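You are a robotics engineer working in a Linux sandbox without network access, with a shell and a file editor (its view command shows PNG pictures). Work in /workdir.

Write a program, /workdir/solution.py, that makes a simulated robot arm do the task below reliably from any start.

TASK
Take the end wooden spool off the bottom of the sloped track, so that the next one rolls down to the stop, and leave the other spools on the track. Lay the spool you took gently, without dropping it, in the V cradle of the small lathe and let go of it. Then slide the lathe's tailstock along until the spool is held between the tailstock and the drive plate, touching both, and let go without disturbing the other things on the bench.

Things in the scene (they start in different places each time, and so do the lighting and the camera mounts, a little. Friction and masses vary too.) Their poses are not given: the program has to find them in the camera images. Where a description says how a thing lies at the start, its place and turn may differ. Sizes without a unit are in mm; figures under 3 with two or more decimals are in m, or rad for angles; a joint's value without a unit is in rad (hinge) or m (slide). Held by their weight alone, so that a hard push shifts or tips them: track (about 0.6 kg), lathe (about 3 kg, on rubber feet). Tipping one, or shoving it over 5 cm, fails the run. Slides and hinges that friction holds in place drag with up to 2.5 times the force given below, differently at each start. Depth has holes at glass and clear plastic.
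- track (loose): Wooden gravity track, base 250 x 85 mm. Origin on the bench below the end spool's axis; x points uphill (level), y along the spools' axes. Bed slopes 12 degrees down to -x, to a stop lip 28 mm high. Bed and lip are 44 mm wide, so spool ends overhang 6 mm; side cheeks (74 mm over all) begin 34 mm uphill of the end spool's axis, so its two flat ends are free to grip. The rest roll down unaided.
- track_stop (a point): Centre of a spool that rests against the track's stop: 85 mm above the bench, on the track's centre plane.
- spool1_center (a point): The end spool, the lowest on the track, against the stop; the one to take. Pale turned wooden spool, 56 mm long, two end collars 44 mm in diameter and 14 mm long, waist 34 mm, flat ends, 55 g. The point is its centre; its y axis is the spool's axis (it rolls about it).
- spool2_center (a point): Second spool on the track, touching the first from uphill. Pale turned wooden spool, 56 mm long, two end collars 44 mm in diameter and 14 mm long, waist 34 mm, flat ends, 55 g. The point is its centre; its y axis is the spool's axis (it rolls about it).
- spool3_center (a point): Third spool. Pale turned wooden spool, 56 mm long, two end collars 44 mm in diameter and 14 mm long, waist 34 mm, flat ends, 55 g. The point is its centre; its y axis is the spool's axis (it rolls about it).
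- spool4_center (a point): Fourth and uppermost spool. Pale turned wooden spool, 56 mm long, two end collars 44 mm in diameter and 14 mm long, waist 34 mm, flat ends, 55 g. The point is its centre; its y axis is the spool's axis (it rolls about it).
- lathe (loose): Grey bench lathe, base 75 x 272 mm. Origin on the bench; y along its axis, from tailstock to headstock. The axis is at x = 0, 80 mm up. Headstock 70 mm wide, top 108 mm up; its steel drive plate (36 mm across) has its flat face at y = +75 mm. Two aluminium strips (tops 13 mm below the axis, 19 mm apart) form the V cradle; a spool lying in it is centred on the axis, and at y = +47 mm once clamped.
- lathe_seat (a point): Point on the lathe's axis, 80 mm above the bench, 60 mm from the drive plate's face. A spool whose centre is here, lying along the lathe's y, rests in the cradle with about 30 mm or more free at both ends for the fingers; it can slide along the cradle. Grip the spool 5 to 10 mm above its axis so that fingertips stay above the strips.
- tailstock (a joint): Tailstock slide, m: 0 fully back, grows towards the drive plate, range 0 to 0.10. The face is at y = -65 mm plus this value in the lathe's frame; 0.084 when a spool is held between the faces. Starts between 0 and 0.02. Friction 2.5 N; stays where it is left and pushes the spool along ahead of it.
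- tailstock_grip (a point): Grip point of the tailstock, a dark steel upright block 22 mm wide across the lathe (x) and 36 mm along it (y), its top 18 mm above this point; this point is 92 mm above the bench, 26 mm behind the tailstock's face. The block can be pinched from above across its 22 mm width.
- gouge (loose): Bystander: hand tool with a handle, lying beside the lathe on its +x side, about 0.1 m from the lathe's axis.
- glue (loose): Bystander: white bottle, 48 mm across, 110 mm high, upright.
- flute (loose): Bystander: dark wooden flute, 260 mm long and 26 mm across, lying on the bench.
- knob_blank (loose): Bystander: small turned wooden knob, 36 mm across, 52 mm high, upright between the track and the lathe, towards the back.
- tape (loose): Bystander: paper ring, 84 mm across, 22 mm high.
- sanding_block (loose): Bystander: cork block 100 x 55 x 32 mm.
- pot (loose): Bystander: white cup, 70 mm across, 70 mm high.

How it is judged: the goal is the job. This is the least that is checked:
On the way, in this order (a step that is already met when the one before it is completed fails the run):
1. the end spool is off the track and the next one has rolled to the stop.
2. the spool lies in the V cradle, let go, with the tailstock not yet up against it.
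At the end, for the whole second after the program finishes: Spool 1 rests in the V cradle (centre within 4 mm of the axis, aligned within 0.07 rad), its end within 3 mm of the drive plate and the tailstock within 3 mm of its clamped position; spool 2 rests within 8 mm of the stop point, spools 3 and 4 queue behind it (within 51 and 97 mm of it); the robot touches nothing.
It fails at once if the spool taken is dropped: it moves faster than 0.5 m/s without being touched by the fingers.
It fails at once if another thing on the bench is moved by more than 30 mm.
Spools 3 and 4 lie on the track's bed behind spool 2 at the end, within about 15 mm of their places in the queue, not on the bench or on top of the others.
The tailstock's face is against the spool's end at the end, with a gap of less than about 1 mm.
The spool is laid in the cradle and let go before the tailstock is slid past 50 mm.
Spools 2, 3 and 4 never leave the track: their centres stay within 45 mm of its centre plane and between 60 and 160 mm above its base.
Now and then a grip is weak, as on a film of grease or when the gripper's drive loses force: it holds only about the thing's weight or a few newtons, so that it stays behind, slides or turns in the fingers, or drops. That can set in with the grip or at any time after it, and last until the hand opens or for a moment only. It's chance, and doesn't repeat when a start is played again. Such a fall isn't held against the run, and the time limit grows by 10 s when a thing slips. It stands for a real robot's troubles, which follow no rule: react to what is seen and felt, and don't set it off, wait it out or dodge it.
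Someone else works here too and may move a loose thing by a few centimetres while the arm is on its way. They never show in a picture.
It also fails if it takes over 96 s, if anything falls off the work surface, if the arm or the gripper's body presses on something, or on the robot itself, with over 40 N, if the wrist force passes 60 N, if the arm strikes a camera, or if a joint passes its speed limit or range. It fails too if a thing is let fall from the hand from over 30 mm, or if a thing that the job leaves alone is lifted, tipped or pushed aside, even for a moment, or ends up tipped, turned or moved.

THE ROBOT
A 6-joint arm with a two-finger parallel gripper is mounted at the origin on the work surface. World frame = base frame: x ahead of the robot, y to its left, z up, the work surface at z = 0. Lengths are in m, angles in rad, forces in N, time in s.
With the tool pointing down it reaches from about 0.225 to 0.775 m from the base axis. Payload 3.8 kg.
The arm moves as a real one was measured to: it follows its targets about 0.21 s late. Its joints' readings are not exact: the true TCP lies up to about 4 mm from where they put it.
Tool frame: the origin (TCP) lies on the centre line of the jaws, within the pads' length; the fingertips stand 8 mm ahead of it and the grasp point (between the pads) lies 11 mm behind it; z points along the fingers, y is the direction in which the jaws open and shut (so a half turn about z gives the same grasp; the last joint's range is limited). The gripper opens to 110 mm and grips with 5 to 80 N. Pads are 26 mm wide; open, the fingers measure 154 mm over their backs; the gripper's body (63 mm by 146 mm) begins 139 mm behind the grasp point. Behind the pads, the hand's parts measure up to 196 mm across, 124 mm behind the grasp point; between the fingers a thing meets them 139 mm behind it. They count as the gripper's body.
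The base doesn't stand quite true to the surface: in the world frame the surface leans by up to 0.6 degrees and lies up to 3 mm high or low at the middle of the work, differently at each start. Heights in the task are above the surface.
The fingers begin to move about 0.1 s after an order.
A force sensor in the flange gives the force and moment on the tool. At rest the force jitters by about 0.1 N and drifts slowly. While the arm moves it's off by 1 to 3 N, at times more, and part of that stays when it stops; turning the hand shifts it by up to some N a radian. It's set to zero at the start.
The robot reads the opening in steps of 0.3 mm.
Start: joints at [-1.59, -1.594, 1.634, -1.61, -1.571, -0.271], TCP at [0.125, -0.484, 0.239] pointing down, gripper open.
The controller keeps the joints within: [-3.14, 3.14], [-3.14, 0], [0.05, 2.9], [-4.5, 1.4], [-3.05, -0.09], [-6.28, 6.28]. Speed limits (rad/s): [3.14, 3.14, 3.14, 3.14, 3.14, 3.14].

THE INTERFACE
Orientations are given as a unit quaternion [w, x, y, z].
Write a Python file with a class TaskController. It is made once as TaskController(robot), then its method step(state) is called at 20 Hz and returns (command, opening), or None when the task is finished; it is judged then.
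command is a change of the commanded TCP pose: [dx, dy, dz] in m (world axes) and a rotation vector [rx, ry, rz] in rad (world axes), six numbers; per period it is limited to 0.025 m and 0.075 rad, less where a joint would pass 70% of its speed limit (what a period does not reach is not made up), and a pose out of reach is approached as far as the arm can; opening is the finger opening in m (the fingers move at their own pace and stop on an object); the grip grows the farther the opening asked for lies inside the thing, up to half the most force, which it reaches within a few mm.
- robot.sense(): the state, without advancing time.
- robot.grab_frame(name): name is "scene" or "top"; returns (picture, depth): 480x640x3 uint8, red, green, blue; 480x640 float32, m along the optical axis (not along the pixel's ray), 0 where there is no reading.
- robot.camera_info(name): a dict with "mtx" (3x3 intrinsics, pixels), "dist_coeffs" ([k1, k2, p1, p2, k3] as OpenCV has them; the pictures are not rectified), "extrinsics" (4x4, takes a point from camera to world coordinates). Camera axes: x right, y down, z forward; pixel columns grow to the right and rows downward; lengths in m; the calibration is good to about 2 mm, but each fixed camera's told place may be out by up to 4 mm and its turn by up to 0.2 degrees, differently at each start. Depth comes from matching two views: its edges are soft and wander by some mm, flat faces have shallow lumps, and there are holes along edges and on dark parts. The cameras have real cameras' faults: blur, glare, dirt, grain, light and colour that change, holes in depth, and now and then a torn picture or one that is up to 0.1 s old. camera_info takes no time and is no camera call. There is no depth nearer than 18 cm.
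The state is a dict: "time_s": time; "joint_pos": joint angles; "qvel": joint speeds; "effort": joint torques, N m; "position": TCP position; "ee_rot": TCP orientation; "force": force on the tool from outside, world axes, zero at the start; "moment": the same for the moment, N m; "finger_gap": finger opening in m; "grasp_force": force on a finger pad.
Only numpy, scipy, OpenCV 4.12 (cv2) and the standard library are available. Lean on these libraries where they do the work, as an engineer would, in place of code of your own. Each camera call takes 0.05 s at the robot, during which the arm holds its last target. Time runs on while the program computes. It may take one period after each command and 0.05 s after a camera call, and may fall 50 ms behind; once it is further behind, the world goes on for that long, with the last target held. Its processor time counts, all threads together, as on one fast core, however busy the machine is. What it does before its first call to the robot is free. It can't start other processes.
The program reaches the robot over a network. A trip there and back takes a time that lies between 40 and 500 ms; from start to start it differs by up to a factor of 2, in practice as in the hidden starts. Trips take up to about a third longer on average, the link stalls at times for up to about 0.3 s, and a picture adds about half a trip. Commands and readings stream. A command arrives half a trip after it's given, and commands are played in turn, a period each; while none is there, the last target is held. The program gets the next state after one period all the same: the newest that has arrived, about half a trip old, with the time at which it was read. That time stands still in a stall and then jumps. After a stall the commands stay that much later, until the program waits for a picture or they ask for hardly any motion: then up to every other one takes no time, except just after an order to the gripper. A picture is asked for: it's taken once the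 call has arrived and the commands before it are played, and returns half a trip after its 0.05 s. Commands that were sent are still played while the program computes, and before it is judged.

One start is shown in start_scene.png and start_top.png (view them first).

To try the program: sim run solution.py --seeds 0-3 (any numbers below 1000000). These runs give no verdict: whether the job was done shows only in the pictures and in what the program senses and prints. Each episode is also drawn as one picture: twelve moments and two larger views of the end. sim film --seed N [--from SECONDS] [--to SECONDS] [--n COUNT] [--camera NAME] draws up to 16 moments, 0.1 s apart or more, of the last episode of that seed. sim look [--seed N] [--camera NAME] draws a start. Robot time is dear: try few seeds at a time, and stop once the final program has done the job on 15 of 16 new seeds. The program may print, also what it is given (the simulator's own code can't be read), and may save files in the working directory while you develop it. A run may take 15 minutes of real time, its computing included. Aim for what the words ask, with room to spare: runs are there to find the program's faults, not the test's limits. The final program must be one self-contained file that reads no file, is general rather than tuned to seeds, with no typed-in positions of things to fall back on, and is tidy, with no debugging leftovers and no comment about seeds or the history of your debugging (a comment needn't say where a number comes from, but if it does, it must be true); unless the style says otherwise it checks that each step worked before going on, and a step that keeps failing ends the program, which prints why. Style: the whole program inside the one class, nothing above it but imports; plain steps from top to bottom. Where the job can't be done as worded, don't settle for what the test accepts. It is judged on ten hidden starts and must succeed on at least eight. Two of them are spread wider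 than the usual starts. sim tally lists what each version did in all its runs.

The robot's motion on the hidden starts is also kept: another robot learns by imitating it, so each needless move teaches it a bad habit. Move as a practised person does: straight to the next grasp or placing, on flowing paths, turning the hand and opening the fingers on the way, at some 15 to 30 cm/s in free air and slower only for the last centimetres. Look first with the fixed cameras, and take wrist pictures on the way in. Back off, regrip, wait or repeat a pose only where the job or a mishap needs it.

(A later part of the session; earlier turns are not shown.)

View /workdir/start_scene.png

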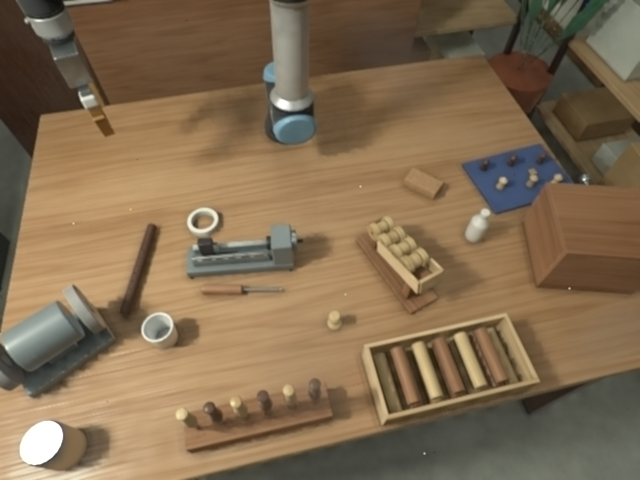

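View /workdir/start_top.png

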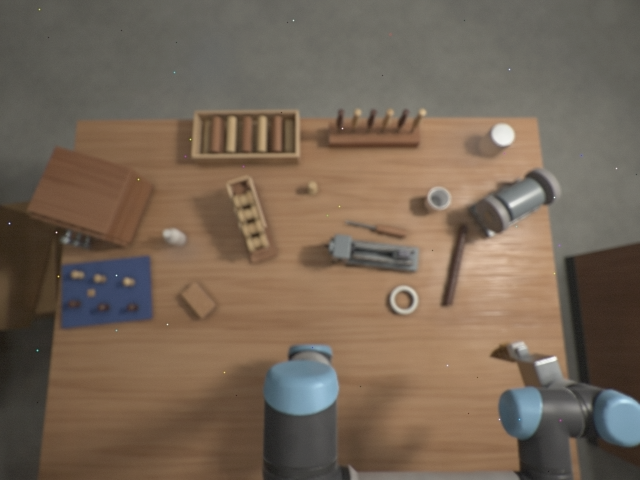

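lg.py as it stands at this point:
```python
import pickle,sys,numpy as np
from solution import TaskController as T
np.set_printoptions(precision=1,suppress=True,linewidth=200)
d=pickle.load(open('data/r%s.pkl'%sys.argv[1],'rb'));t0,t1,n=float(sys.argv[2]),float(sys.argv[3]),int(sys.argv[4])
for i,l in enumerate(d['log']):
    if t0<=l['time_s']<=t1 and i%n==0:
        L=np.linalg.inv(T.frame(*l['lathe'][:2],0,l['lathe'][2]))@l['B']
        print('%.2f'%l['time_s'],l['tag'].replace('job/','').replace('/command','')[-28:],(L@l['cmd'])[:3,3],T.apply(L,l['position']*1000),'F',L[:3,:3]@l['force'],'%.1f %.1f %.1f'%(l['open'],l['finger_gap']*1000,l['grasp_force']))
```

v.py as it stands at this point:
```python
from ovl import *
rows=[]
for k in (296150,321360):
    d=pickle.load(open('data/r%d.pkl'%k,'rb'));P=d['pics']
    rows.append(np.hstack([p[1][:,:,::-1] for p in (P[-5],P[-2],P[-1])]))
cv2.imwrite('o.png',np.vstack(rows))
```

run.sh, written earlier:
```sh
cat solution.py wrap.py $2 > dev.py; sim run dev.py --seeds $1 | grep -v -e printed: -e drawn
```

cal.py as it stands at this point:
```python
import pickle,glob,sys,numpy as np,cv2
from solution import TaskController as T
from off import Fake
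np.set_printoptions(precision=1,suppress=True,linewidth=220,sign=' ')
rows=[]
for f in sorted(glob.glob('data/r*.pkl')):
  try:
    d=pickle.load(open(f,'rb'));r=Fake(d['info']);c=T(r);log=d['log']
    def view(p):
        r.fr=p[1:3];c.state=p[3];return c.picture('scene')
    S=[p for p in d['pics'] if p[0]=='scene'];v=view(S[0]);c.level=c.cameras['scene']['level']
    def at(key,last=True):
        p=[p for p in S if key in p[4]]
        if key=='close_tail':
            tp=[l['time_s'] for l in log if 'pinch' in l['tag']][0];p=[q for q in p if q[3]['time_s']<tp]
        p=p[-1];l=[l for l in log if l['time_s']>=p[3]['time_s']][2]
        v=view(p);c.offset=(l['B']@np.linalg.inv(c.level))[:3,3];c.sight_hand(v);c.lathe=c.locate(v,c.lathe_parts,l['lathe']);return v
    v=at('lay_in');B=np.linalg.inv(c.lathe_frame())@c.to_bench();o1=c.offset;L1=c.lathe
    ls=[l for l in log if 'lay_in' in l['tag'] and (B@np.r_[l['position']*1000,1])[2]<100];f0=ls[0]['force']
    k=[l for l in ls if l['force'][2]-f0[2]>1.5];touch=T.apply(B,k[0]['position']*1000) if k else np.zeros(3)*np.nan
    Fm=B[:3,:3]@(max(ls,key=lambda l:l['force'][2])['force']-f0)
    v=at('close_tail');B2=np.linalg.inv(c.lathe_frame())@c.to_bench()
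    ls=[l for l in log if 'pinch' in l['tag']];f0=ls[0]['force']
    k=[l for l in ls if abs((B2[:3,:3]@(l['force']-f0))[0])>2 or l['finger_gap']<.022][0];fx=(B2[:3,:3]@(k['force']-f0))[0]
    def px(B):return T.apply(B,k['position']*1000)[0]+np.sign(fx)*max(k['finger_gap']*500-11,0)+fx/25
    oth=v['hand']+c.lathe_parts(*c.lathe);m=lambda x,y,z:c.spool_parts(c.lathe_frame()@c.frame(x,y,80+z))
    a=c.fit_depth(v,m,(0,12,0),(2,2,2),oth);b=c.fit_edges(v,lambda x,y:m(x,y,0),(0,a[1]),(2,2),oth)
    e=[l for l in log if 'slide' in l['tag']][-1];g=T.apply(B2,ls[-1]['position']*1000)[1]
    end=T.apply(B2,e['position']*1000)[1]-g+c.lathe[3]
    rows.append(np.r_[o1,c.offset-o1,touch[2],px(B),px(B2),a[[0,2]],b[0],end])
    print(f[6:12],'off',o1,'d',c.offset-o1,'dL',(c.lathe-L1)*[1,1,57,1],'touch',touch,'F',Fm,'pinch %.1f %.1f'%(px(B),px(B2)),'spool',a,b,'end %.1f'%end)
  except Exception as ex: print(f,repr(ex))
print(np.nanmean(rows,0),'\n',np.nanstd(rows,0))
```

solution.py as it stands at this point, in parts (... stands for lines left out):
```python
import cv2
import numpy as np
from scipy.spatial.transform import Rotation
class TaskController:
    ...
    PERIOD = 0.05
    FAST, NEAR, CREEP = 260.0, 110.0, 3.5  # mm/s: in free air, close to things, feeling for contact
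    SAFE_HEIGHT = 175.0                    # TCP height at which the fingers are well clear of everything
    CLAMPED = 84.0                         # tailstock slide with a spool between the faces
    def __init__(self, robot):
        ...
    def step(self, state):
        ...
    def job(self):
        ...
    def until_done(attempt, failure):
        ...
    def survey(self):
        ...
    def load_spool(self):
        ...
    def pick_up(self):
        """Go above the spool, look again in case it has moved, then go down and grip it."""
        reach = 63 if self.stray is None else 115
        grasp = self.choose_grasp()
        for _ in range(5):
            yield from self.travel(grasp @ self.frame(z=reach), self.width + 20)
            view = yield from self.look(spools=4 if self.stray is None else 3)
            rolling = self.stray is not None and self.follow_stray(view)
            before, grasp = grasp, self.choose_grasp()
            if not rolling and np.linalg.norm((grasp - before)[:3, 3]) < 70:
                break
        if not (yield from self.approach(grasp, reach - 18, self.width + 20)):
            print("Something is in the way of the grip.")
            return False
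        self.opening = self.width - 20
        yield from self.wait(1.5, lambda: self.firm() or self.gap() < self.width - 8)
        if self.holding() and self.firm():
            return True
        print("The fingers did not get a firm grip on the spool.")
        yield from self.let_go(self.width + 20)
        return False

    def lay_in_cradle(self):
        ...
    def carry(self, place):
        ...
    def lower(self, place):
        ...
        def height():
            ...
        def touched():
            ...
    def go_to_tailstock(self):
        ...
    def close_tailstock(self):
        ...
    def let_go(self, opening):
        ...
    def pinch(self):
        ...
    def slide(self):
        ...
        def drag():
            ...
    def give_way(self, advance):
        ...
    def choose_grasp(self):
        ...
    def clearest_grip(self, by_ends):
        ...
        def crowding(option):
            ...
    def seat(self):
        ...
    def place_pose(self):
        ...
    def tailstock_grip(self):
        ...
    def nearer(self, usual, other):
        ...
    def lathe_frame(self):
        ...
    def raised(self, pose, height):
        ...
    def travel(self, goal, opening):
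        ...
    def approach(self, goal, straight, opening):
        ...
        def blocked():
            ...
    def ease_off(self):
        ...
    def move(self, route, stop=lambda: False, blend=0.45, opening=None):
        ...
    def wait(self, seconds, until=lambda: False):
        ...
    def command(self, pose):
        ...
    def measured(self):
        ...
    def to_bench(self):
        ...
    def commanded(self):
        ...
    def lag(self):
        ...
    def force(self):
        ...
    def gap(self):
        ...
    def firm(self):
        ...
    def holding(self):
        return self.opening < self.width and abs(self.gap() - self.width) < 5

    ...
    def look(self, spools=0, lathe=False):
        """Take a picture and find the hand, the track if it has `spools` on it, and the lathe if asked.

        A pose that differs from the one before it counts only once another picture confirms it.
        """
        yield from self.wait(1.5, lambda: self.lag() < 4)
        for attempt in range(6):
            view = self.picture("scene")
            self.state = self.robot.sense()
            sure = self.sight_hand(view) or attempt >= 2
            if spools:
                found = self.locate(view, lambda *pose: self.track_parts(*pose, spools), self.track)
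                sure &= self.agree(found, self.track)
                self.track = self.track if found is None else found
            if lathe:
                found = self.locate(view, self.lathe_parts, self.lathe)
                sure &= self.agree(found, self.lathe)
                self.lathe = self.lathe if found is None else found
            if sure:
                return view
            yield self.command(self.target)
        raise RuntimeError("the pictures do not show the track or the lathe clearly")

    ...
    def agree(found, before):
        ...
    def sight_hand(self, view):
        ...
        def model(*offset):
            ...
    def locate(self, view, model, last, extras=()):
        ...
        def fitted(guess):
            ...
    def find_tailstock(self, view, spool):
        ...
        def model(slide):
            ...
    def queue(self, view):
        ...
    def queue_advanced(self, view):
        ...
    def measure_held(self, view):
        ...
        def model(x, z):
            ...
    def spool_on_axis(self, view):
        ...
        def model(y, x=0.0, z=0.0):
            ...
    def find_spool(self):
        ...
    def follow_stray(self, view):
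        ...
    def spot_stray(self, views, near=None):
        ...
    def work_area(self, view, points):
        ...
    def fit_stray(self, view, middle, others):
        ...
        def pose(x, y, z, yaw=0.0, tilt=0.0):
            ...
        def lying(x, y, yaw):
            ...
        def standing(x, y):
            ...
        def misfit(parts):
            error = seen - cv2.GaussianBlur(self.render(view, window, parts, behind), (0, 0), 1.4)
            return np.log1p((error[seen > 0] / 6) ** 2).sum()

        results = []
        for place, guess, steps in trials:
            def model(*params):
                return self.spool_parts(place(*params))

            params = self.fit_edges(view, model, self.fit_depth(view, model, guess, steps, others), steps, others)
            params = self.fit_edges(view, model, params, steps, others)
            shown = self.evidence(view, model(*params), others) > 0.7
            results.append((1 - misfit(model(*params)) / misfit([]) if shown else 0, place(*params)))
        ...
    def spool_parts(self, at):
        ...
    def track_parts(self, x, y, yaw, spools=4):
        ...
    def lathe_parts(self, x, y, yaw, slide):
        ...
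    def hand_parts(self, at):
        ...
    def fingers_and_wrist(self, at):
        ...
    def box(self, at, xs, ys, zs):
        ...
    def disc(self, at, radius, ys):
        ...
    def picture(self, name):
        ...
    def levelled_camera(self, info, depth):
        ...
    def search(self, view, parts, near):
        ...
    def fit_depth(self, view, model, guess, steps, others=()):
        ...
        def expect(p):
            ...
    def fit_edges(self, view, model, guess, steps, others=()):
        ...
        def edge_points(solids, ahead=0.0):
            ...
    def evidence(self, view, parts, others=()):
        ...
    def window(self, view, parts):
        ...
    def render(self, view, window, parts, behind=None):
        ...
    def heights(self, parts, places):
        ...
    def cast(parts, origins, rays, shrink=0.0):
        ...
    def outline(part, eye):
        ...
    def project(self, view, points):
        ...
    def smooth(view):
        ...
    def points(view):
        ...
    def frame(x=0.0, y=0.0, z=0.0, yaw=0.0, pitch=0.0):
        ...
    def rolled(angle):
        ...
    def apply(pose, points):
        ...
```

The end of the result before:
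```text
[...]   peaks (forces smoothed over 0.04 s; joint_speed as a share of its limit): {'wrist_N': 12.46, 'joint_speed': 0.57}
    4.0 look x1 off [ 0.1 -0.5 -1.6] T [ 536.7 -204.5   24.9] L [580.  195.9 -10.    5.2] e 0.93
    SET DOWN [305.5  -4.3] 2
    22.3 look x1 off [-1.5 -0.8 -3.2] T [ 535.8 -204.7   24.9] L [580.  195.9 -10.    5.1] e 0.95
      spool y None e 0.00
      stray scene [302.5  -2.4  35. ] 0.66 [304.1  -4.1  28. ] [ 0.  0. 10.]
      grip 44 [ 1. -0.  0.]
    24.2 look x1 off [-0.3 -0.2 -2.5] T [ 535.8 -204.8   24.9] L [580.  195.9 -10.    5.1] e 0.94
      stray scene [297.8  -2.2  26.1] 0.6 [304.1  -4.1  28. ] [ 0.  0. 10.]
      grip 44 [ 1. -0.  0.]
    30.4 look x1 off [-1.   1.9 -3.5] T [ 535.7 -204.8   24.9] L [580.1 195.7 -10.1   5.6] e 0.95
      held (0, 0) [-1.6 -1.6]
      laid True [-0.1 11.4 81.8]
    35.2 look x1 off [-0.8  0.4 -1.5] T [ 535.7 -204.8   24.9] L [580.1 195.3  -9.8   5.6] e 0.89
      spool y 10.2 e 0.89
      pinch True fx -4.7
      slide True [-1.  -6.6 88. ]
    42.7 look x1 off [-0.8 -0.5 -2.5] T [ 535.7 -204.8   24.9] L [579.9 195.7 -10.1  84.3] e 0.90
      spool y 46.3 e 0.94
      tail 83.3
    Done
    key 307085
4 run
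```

```bash
cd /workdir; python3 lg.py 311704 5.6 8.2 2 | cut -c1-140; echo; python3 lg.py 302899 32.8 35.8 2|cut -c1-140; sim film --seed 2 --from 33 --to 36 --n 12; sim tally
```

```text
5.64 approach/move [  7.3 296.2  99.4] [  4.4 295.6 138.8] F [-10.2  -1.7   0.5] 76.0 75.9 0.0
5.73 approach/move [  7.3 296.2  92.1] [  5.6 295.8 131.9] F [-9.  -2.3  1.5] 76.0 75.9 0.0
5.79 approach/move [  7.3 296.2  86.6] [  6.2 295.9 127.2] F [-9.4 -2.5  0.9] 76.0 75.9 0.0
5.94 approach/move [  7.3 296.2  83.8] [  7.1 296.1 115.3] F [-9.  -1.9  0.3] 76.0 75.9 0.0
6.04 approach/move [  7.3 296.2  83. ] [  7.3 296.1 107.5] F [-9.2 -2.   0.6] 76.0 75.9 0.0
6.12 approach/wait [  7.3 296.2  83. ] [  7.3 296.2 101.2] F [-9.7 -1.6  0.2] 76.0 75.9 0.0
6.22 approach/wait [  7.3 296.2  83. ] [  7.3 296.2  94.8] F [-9.8 -2.7  0.3] 76.0 75.9 0.0
6.30 approach/wait [  7.3 296.2  83. ] [  7.3 296.2  90.2] F [-10.1  -2.1   0.1] 76.0 75.9 0.0
6.42 wait [  7.3 296.2  83. ] [  7.3 296.2  85.8] F [-10.   -1.9  -0.4] 36.0 75.9 0.0
6.54 wait [  7.3 296.2  83. ] [  7.3 296.2  84. ] F [-9.8 -1.8  0.3] 36.0 75.9 0.0
6.63 wait [  7.3 296.2  83. ] [  7.3 296.2  83.4] F [-9.8 -1.5  0.4] 36.0 75.9 0.0
6.73 wait [  7.3 296.2  83. ] [  7.3 296.2  83.2] F [-9.4 -1.8  0.6] 36.0 75.9 0.0
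6.83 wait [  7.3 296.2  83. ] [  7.3 296.2  83.1] F [-10.   -1.4   0.5] 36.0 64.5 0.0
6.93  [  7.3 296.2  83.6] [  7.3 296.2  83.1] F [-10.   -1.5   1.3] 36.0 54.1 40.0
7.04  [  7.3 296.2  87.3] [  7.3 296.2  83. ] F [-10.1  -1.2   1.4] 36.0 54.1 40.0
7.12  [  7.3 296.2  96.2] [  7.3 296.2  83. ] F [-10.   -1.8   0.6] 36.0 55.8 3.6
7.22  [  7.3 296.2 109.4] [  7.3 296.2  83. ] F [-9.8 -1.5  0.5] 36.0 56.0 1.7
7.33  [  7.3 296.2 124.2] [  7.2 296.2  83.3] F [-9.7 -1.5 -0.3] 36.0 56.0 1.7
7.43  [  7.3 296.2 139.3] [  7.2 296.2  85.2] F [-9.6 -1.5 -0.5] 36.0 56.0 1.7
7.52  [  6.7 295.7 153.6] [  7.2 296.2  88.7] F [-9.3 -1.6 -1. ] 36.0 56.0 1.7
7.63  [  3.  292.4 164.9] [  7.3 296.2  97.9] F [-9.8 -1.7 -1.2] 36.0 55.8 1.7
7.72  [ -5.9 284.6 171. ] [  7.4 296.2 108.5] F [-10.2  -1.3  -1.4] 36.0 55.8 1.7
7.83  [-19.1 273.  172.7] [  7.6 296.1 122. ] F [-9.3 -1.4 -0.8] 36.0 45.4 0.0
7.93  [-34.  259.8 172.7] [  7.5 295.9 137.3] F [-9.2 -0.4  0.1] 36.0 37.0 0.0
8.04  [-49.  246.6 172.6] [  5.7 294.3 151.6] F [-9.2 -0.9 -0.2] 36.0 36.2 0.0
8.14  [-64.  233.4 172.5] [  0.8 289.9 161.7] F [-9.6 -1.4  0.6] 36.0 35.9 0.0

32.90 pick_up/approach/move [-189.1  197.    56.1] [-185.4  170.1   83.2] F [-4.8  0.1  0.4] 64.0 63.9 0.0
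33.00 pick_up/approach/move [-189.8  202.3   50.8] [-186.1  175.3   78. ] F [-4.   0.4  1.2] 64.0 63.9 0.0
33.09 pick_up/approach/move [-190.4  206.9   46.2] [-186.7  180.2   73.1] F [-5.   0.6  0.7] 64.0 63.9 0.0
33.21 pick_up/approach/move [-190.8  209.8   43.3] [-187.5  186.4   66.8] F [-3.5  0.2  0.3] 64.0 63.9 0.0
33.31 pick_up/approach/move [-190.9  210.9   42.2] [-188.3  191.8   61.3] F [-4.2  0.3  0.4] 64.0 63.9 0.0
33.41 pick_up/approach/move [-190.9  211.    42. ] [-189.   197.1   55.9] F [-4.5  0.6  0.6] 64.0 63.9 0.0
33.50 pick_up/approach/wait [-190.9  211.    42. ] [-189.6  201.7   51.4] F [-4.6  0.4  1.7] 64.0 63.9 0.0
33.61 pick_up/approach/wait [-190.9  211.    42. ] [-190.2  206.1   47. ] F [-4.1  0.5  1.3] 64.0 63.9 0.0
33.71 pick_up/wait [-190.9  211.    42. ] [-190.6  208.7   44.4] F [-4.2  0.   1.3] 24.0 63.9 0.0
33.76 pick_up/wait [-190.9  211.    42. ] [-190.7  209.4   43.6] F [-4.3 -0.1  1.2] 24.0 63.9 0.0
33.88 pick_up/wait [-190.9  211.    42. ] [-190.9  210.5   42.5] F [-4.7  0.2  1.1] 24.0 63.9 0.0
34.02 pick_up/wait [-190.9  211.    42. ] [-190.9  210.9   42.2] F [-3.9 -0.   1.6] 24.0 49.8 0.5
34.10 lay_in_cradle/carry/move [-190.9  211.    42.6] [-190.9  211.    42.1] F [-4.1  0.1  2.5] 24.0 40.5 40.0
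34.22 find_spool/move [-190.9  211.    43.9] [-190.9  211.    42.1] F [-4.1  0.7  0.6] 24.0 38.9 30.0
34.29 find_spool/move [-190.9  211.    46.1] [-190.9  211.    42. ] F [-3.8  0.3  1.2] 24.5 42.4 4.2
34.42 find_spool/move [-190.9  211.    53.5] [-190.9  211.    42.1] F [-4.5  0.5  0.6] 25.9 42.4 3.5
34.47 find_spool/move [-190.9  211.    67. ] [-190.9  211.    42.2] F [-3.7  0.5  0.5] 28.6 42.4 3.5
34.60 find_spool/move [-190.9  211.    84.3] [-190.9  211.    43.3] F [-4.2  0.5  0.4] 32.0 42.4 3.5
34.70 find_spool/move [-190.9  211.   102.3] [-191.   211.1   45.1] F [-4.2  0.6 -0.5] 35.6 38.6 40.7
34.81 find_spool/move [-190.9  211.   120.3] [-191.   211.1   48.7] F [-3.9  0.3 -0.5] 39.2 38.1 40.0
34.88 find_spool/move [-190.9  211.   138.3] [-191.   211.    53.9] F [-4.8  0.3 -0.5] 42.7 38.1 40.0
35.01 find_spool/move [-190.9  211.   156.2] [-190.8  210.9   68.4] F [-5.   0.8 -1.2] 46.3 38.1 40.0
35.06 find_spool/move [-190.9  211.   173.2] [-190.7  210.8   75.7] F [-4.9  0.2 -1.2] 49.7 38.1 40.0
35.21 find_spool/move [-190.9  211.   186.2] [-190.5  210.6  100.5] F [-3.9  0.7 -0.5] 52.3 39.2 27.2
35.29 find_spool/move [-190.9  211.   193. ] [-190.5  210.5  115. ] F [-4.6  0.3  0.1] 53.6 41.6 7.3
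35.38 find_spool/move [-190.9  211.   194.9] [-190.5  210.5  131.3] F [-5.1  1.4  1.7] 54.0 44.6 0.0
35.50 find_spool/look/wait [-190.9  211.   195. ] [-190.4  210.5  151.9] F [-4.5  1.   0.5] 54.0 48.4 0.0
35.61 find_spool/look/wait [-190.9  211.   195. ] [-190.5  210.5  169.2] F [-4.3  0.5  1.4] 54.0 51.4 0.0
35.70 find_spool/look/wait [-190.9  211.   195. ] [-190.6  210.6  180.4] F [-4.8  0.3  1. ] 54.0 53.0 0.0
35.80 find_spool/look/wait [-190.9  211.   195. ] [-190.7  210.8  188.2] F [-3.9  0.7  1.4] 54.0 53.9 0.0
picture: /workdir/pics/part_2_2.png
version 1, grab.py: 2 runs, on seeds 0-1; peak wrist force 0 N, highest fall 0 mm, largest shift of a thing to be left alone 0 mm
version 2, grab.py: 10 runs, on seeds 2-11; peak wrist force 0 N, highest fall 0 mm, largest shift of a thing to be left alone 0 mm
version 3, exp.py: 3 runs, on seeds 0-2; peak wrist force 32 N, highest fall 0 mm, largest shift of a thing to be left alone 0 mm
version 4, dev.py: 4 runs, on seeds 0-3; peak wrist force 33 N, highest fall 0 mm, largest shift of a thing to be left alone 0 mm
version 5, dev.py: 8 runs, on seeds 3-10; peak wrist force 17 N, highest fall 0 mm, largest shift of a thing to be left alone 0 mm
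version 6, dev.py: 4 runs, on seeds 0-3; peak wrist force 48 N, highest fall 107 mm, largest shift of a thing to be left alone 0 mm
version 7, dev.py: 4 runs, on seeds 0-3; peak wrist force 17 N, highest fall 61 mm, largest shift of a thing to be left alone 0 mm
version 8, dev.py: 4 runs, on seeds 20-23; peak wrist force 18 N, highest fall 0 mm, largest shift of a thing to be left alone 0 mm
version 9, dev.py: 6 runs, on seeds 24-29; peak wrist force 22 N, highest fall 662 mm, largest shift of a thing to be left alone 0 mm
version 10, dev.py: 4 runs, on seeds 0-3; peak wrist force 20 N, highest fall 50 mm, largest shift of a thing to be left alone 0 mm
The program as it stands hasn't run.
```

```bash
cd /workdir; python3 - <<'E'
s=open('solution.py').read()
def rep(a,b):
    global s
    assert a in s,a
    s=s.replace(a,b)
rep("return self.opening < self.width and abs(self.gap() - self.width) < 5",'"""True while the fingers are told to close on the spool and something keeps them apart."""\n        return self.opening < self.width - 10 and self.gap() > self.opening + 3')
rep('''        yield from self.wait(1.5, lambda: self.firm() or self.gap() < self.width - 8)
        if self.holding() and self.firm():''','''        yield from self.wait(1.5, lambda: self.firm() or not self.holding())
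        if self.firm() and -9 < self.gap() - self.width < 4:''')
rep('''        yield from self.wait(1.5, lambda: self.lag() < 4)
''','''        yield from self.wait(2.0, lambda: self.lag() < 4)
        if self.lag() >= 4:
            self.target = self.measured()  # The arm could not follow all of its commands.
''')
rep("others) > 0.7\n","others) > 0.65\n")
open('solution.py','w').write(s)
E
cat > v.py <<'E'
import pickle,glob,numpy as np
for f in sorted(glob.glob('data/r*.pkl')):
    L=pickle.load(open(f,'rb'))['log'];o=f[6:12]
    for key,pre in(('lower','lower'),('slide','slide')):
        I=[i for i,l in enumerate(L) if key in l['tag']]
        if not I:continue
        j=I[-1];i0=j
        while i0-1 in I:i0-=1
        F=np.array([l['force']-L[i0-(12 if key=='slide' else 0)]['force'] for l in L[j-5:j+12]]);o+=' %s %.1fs peak %.1f'%(key,(j-i0)/20,np.linalg.norm(F,axis=1).max())
    w=[round(l['time_s'],1) for a,l in zip(L,L[1:]) if a['grasp_force']>12>l['grasp_force'] and l['open']<l['finger_gap']*1000-.3]
    print(o,'weak',w)
E
python3 v.py; sed -i 's/s.key%3/0/g' stand.py; bash run.sh 30-31 stand.py
```

```text
289448 lower 2.5s peak 18.2 slide 3.1s peak 11.6 weak []
296150 lower 0.0s peak 1.9 weak [8.8]
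302899 lower 2.1s peak 14.4 slide 3.5s peak 14.1 weak [34.2]
305019 lower 2.7s peak 6.3 slide 3.6s peak 13.7 weak []
305845 lower 2.2s peak 11.5 slide 2.9s peak 20.9 weak []
306184 lower 2.9s peak 19.9 slide 3.8s peak 16.0 weak [20.7]
306531 lower 3.1s peak 11.1 slide 3.2s peak 16.4 weak []
307085 lower 2.1s peak 9.3 slide 3.1s peak 13.1 weak []
310687 lower 2.1s peak 15.1 slide 3.4s peak 16.1 weak [7.1]
311704 lower 1.9s peak 14.5 slide 3.0s peak 12.6 weak [7.1, 29.1]
312877 lower 1.7s peak 5.2 slide 4.0s peak 13.6 weak []
313108 lower 0.0s peak 1.3 slide 3.5s peak 12.1 weak [9.6]
313650 lower 2.9s peak 17.0 slide 3.5s peak 11.9 weak [21.0]
320363 lower 2.8s peak 16.4 slide 1.1s peak 15.1 weak [21.5]
321360 weak [7.7]
329977 lower 3.0s peak 23.1 slide 3.6s peak 14.5 weak [9.4]
330190 lower 3.1s peak 5.7 slide 4.0s peak 13.1 weak []
335839 lower 2.1s peak 11.2 slide 3.6s peak 11.3 weak [7.3, 9.7]
338254 lower 2.9s peak 15.6 slide 3.9s peak 15.8 weak [21.8]
340641 lower 3.0s peak 18.2 slide 3.3s peak 11.7 weak []
342843 lower 3.1s peak 9.3 slide 3.5s peak 15.2 weak []
seed 30: ran (34.33 s, 1.01 s of it while the program computed)
  peaks (forces smoothed over 0.04 s; joint_speed as a share of its limit): {'wrist_N': 11.94, 'joint_speed': 0.37}
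    5.3 look x1 off [ 2.5  2.  -2.8] T [455.7 213.6  32.9] L [ 483.2 -138.6  -11.3    8.4] e 0.93
    SET DOWN [325.5  37.5] 0
    13.8 look x1 off [ 3.4  3.4 -2.5] T [456.3 213.5  33. ] L [ 483.1 -138.7  -11.3    7.7] e 0.94
      spool y None e 0.01
    15.9 look x1 off [ 3.5  2.1 -2. ] T [455.6 213.8  32.9] L [ 483.1 -138.7  -11.3    7.7] e 0.92
    20.8 look x1 off [ 2.3  4.7 -1.6] T [454.9 213.   33. ] L [ 482.9 -138.6  -11.1    7.6] e 0.95
      held (0, 0) [ 0.2 -0.2]
      laid True [ 0.2 11.9 83.9]
    25.6 look x1 off [ 1.5  4.6 -2.3] T [454.9 213.   33. ] L [ 483.5 -139.1  -11.7    8.3] e 0.88
      spool y 10.2 e 0.90
      pinch True fx 7.2
      slide True [ 1.  -6.9 88.1]
    32.9 look x1 off [ 1.5  4.2 -3.3] T [454.9 213.   33. ] L [ 483.9 -139.2  -12.4   85.5] e 0.88
      spool y 46.6 e 0.92
      tail 83.6
    Done
    key 303025
seed 31: ran (35.49 s, 1.05 s of it while the program computed)
  peaks (forces smoothed over 0.04 s; joint_speed as a share of its limit): {'wrist_N': 14.45, 'joint_speed': 0.4}
    4.3 look x1 off [-1.8 -2.   2.3] T [ 562.9 -156.8   23.9] L [532.6 133.9  -9.2   8.1] e 0.92
    SET DOWN [323.9 -11.5] 0
    13.5 look x1 off [-1.3 -2.1  4.5] T [ 562.  -157.1   24. ] L [532.7 133.7  -9.2   8.2] e 0.95
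      spool y None e 0.01
      stray scene [316.8 -13.1  23.8] 0.59 [322.9 -11.7  22. ] [-7.  -7.1  0. ]
      grip 44 [-0.7  0.7  0. ]
    15.9 look x1 off [-2.5 -3.5  2.2] T [ 562.  -157.1   23.9] L [532.7 133.7  -9.2   8.2] e 0.91
      stray scene [319.5 -13.5  21.7] 0.6 [322.9 -11.6  22. ] [-7.  -7.1  0. ]
      grip 44 [-0.7  0.7  0. ]
    21.9 look x1 off [-1.4 -1.9  4.6] T [ 562.  -157.1   24. ] L [532.6 134.1  -9.3   8. ] e 0.94
      held (0, 0) [-3.7 -0.7]
      laid True [ 0.1 12.  83.3]
    26.5 look x1 off [-2.  -1.5  2.6] T [ 562.  -157.1   24. ] L [533.3 133.7  -9.3   8. ] e 0.87
      spool y 13.6 e 0.90
      pinch True fx -3.5
      slide True [-0.8 -6.8 87.9]
    34.0 look x1 off [-1.2 -1.7  3.7] T [ 562.  -157.1   24. ] L [532.8 133.4  -9.6  88. ] e 0.89
      spool y 46.1 e 0.90
      tail 83.1
    Done
    key 293874
2 run
```

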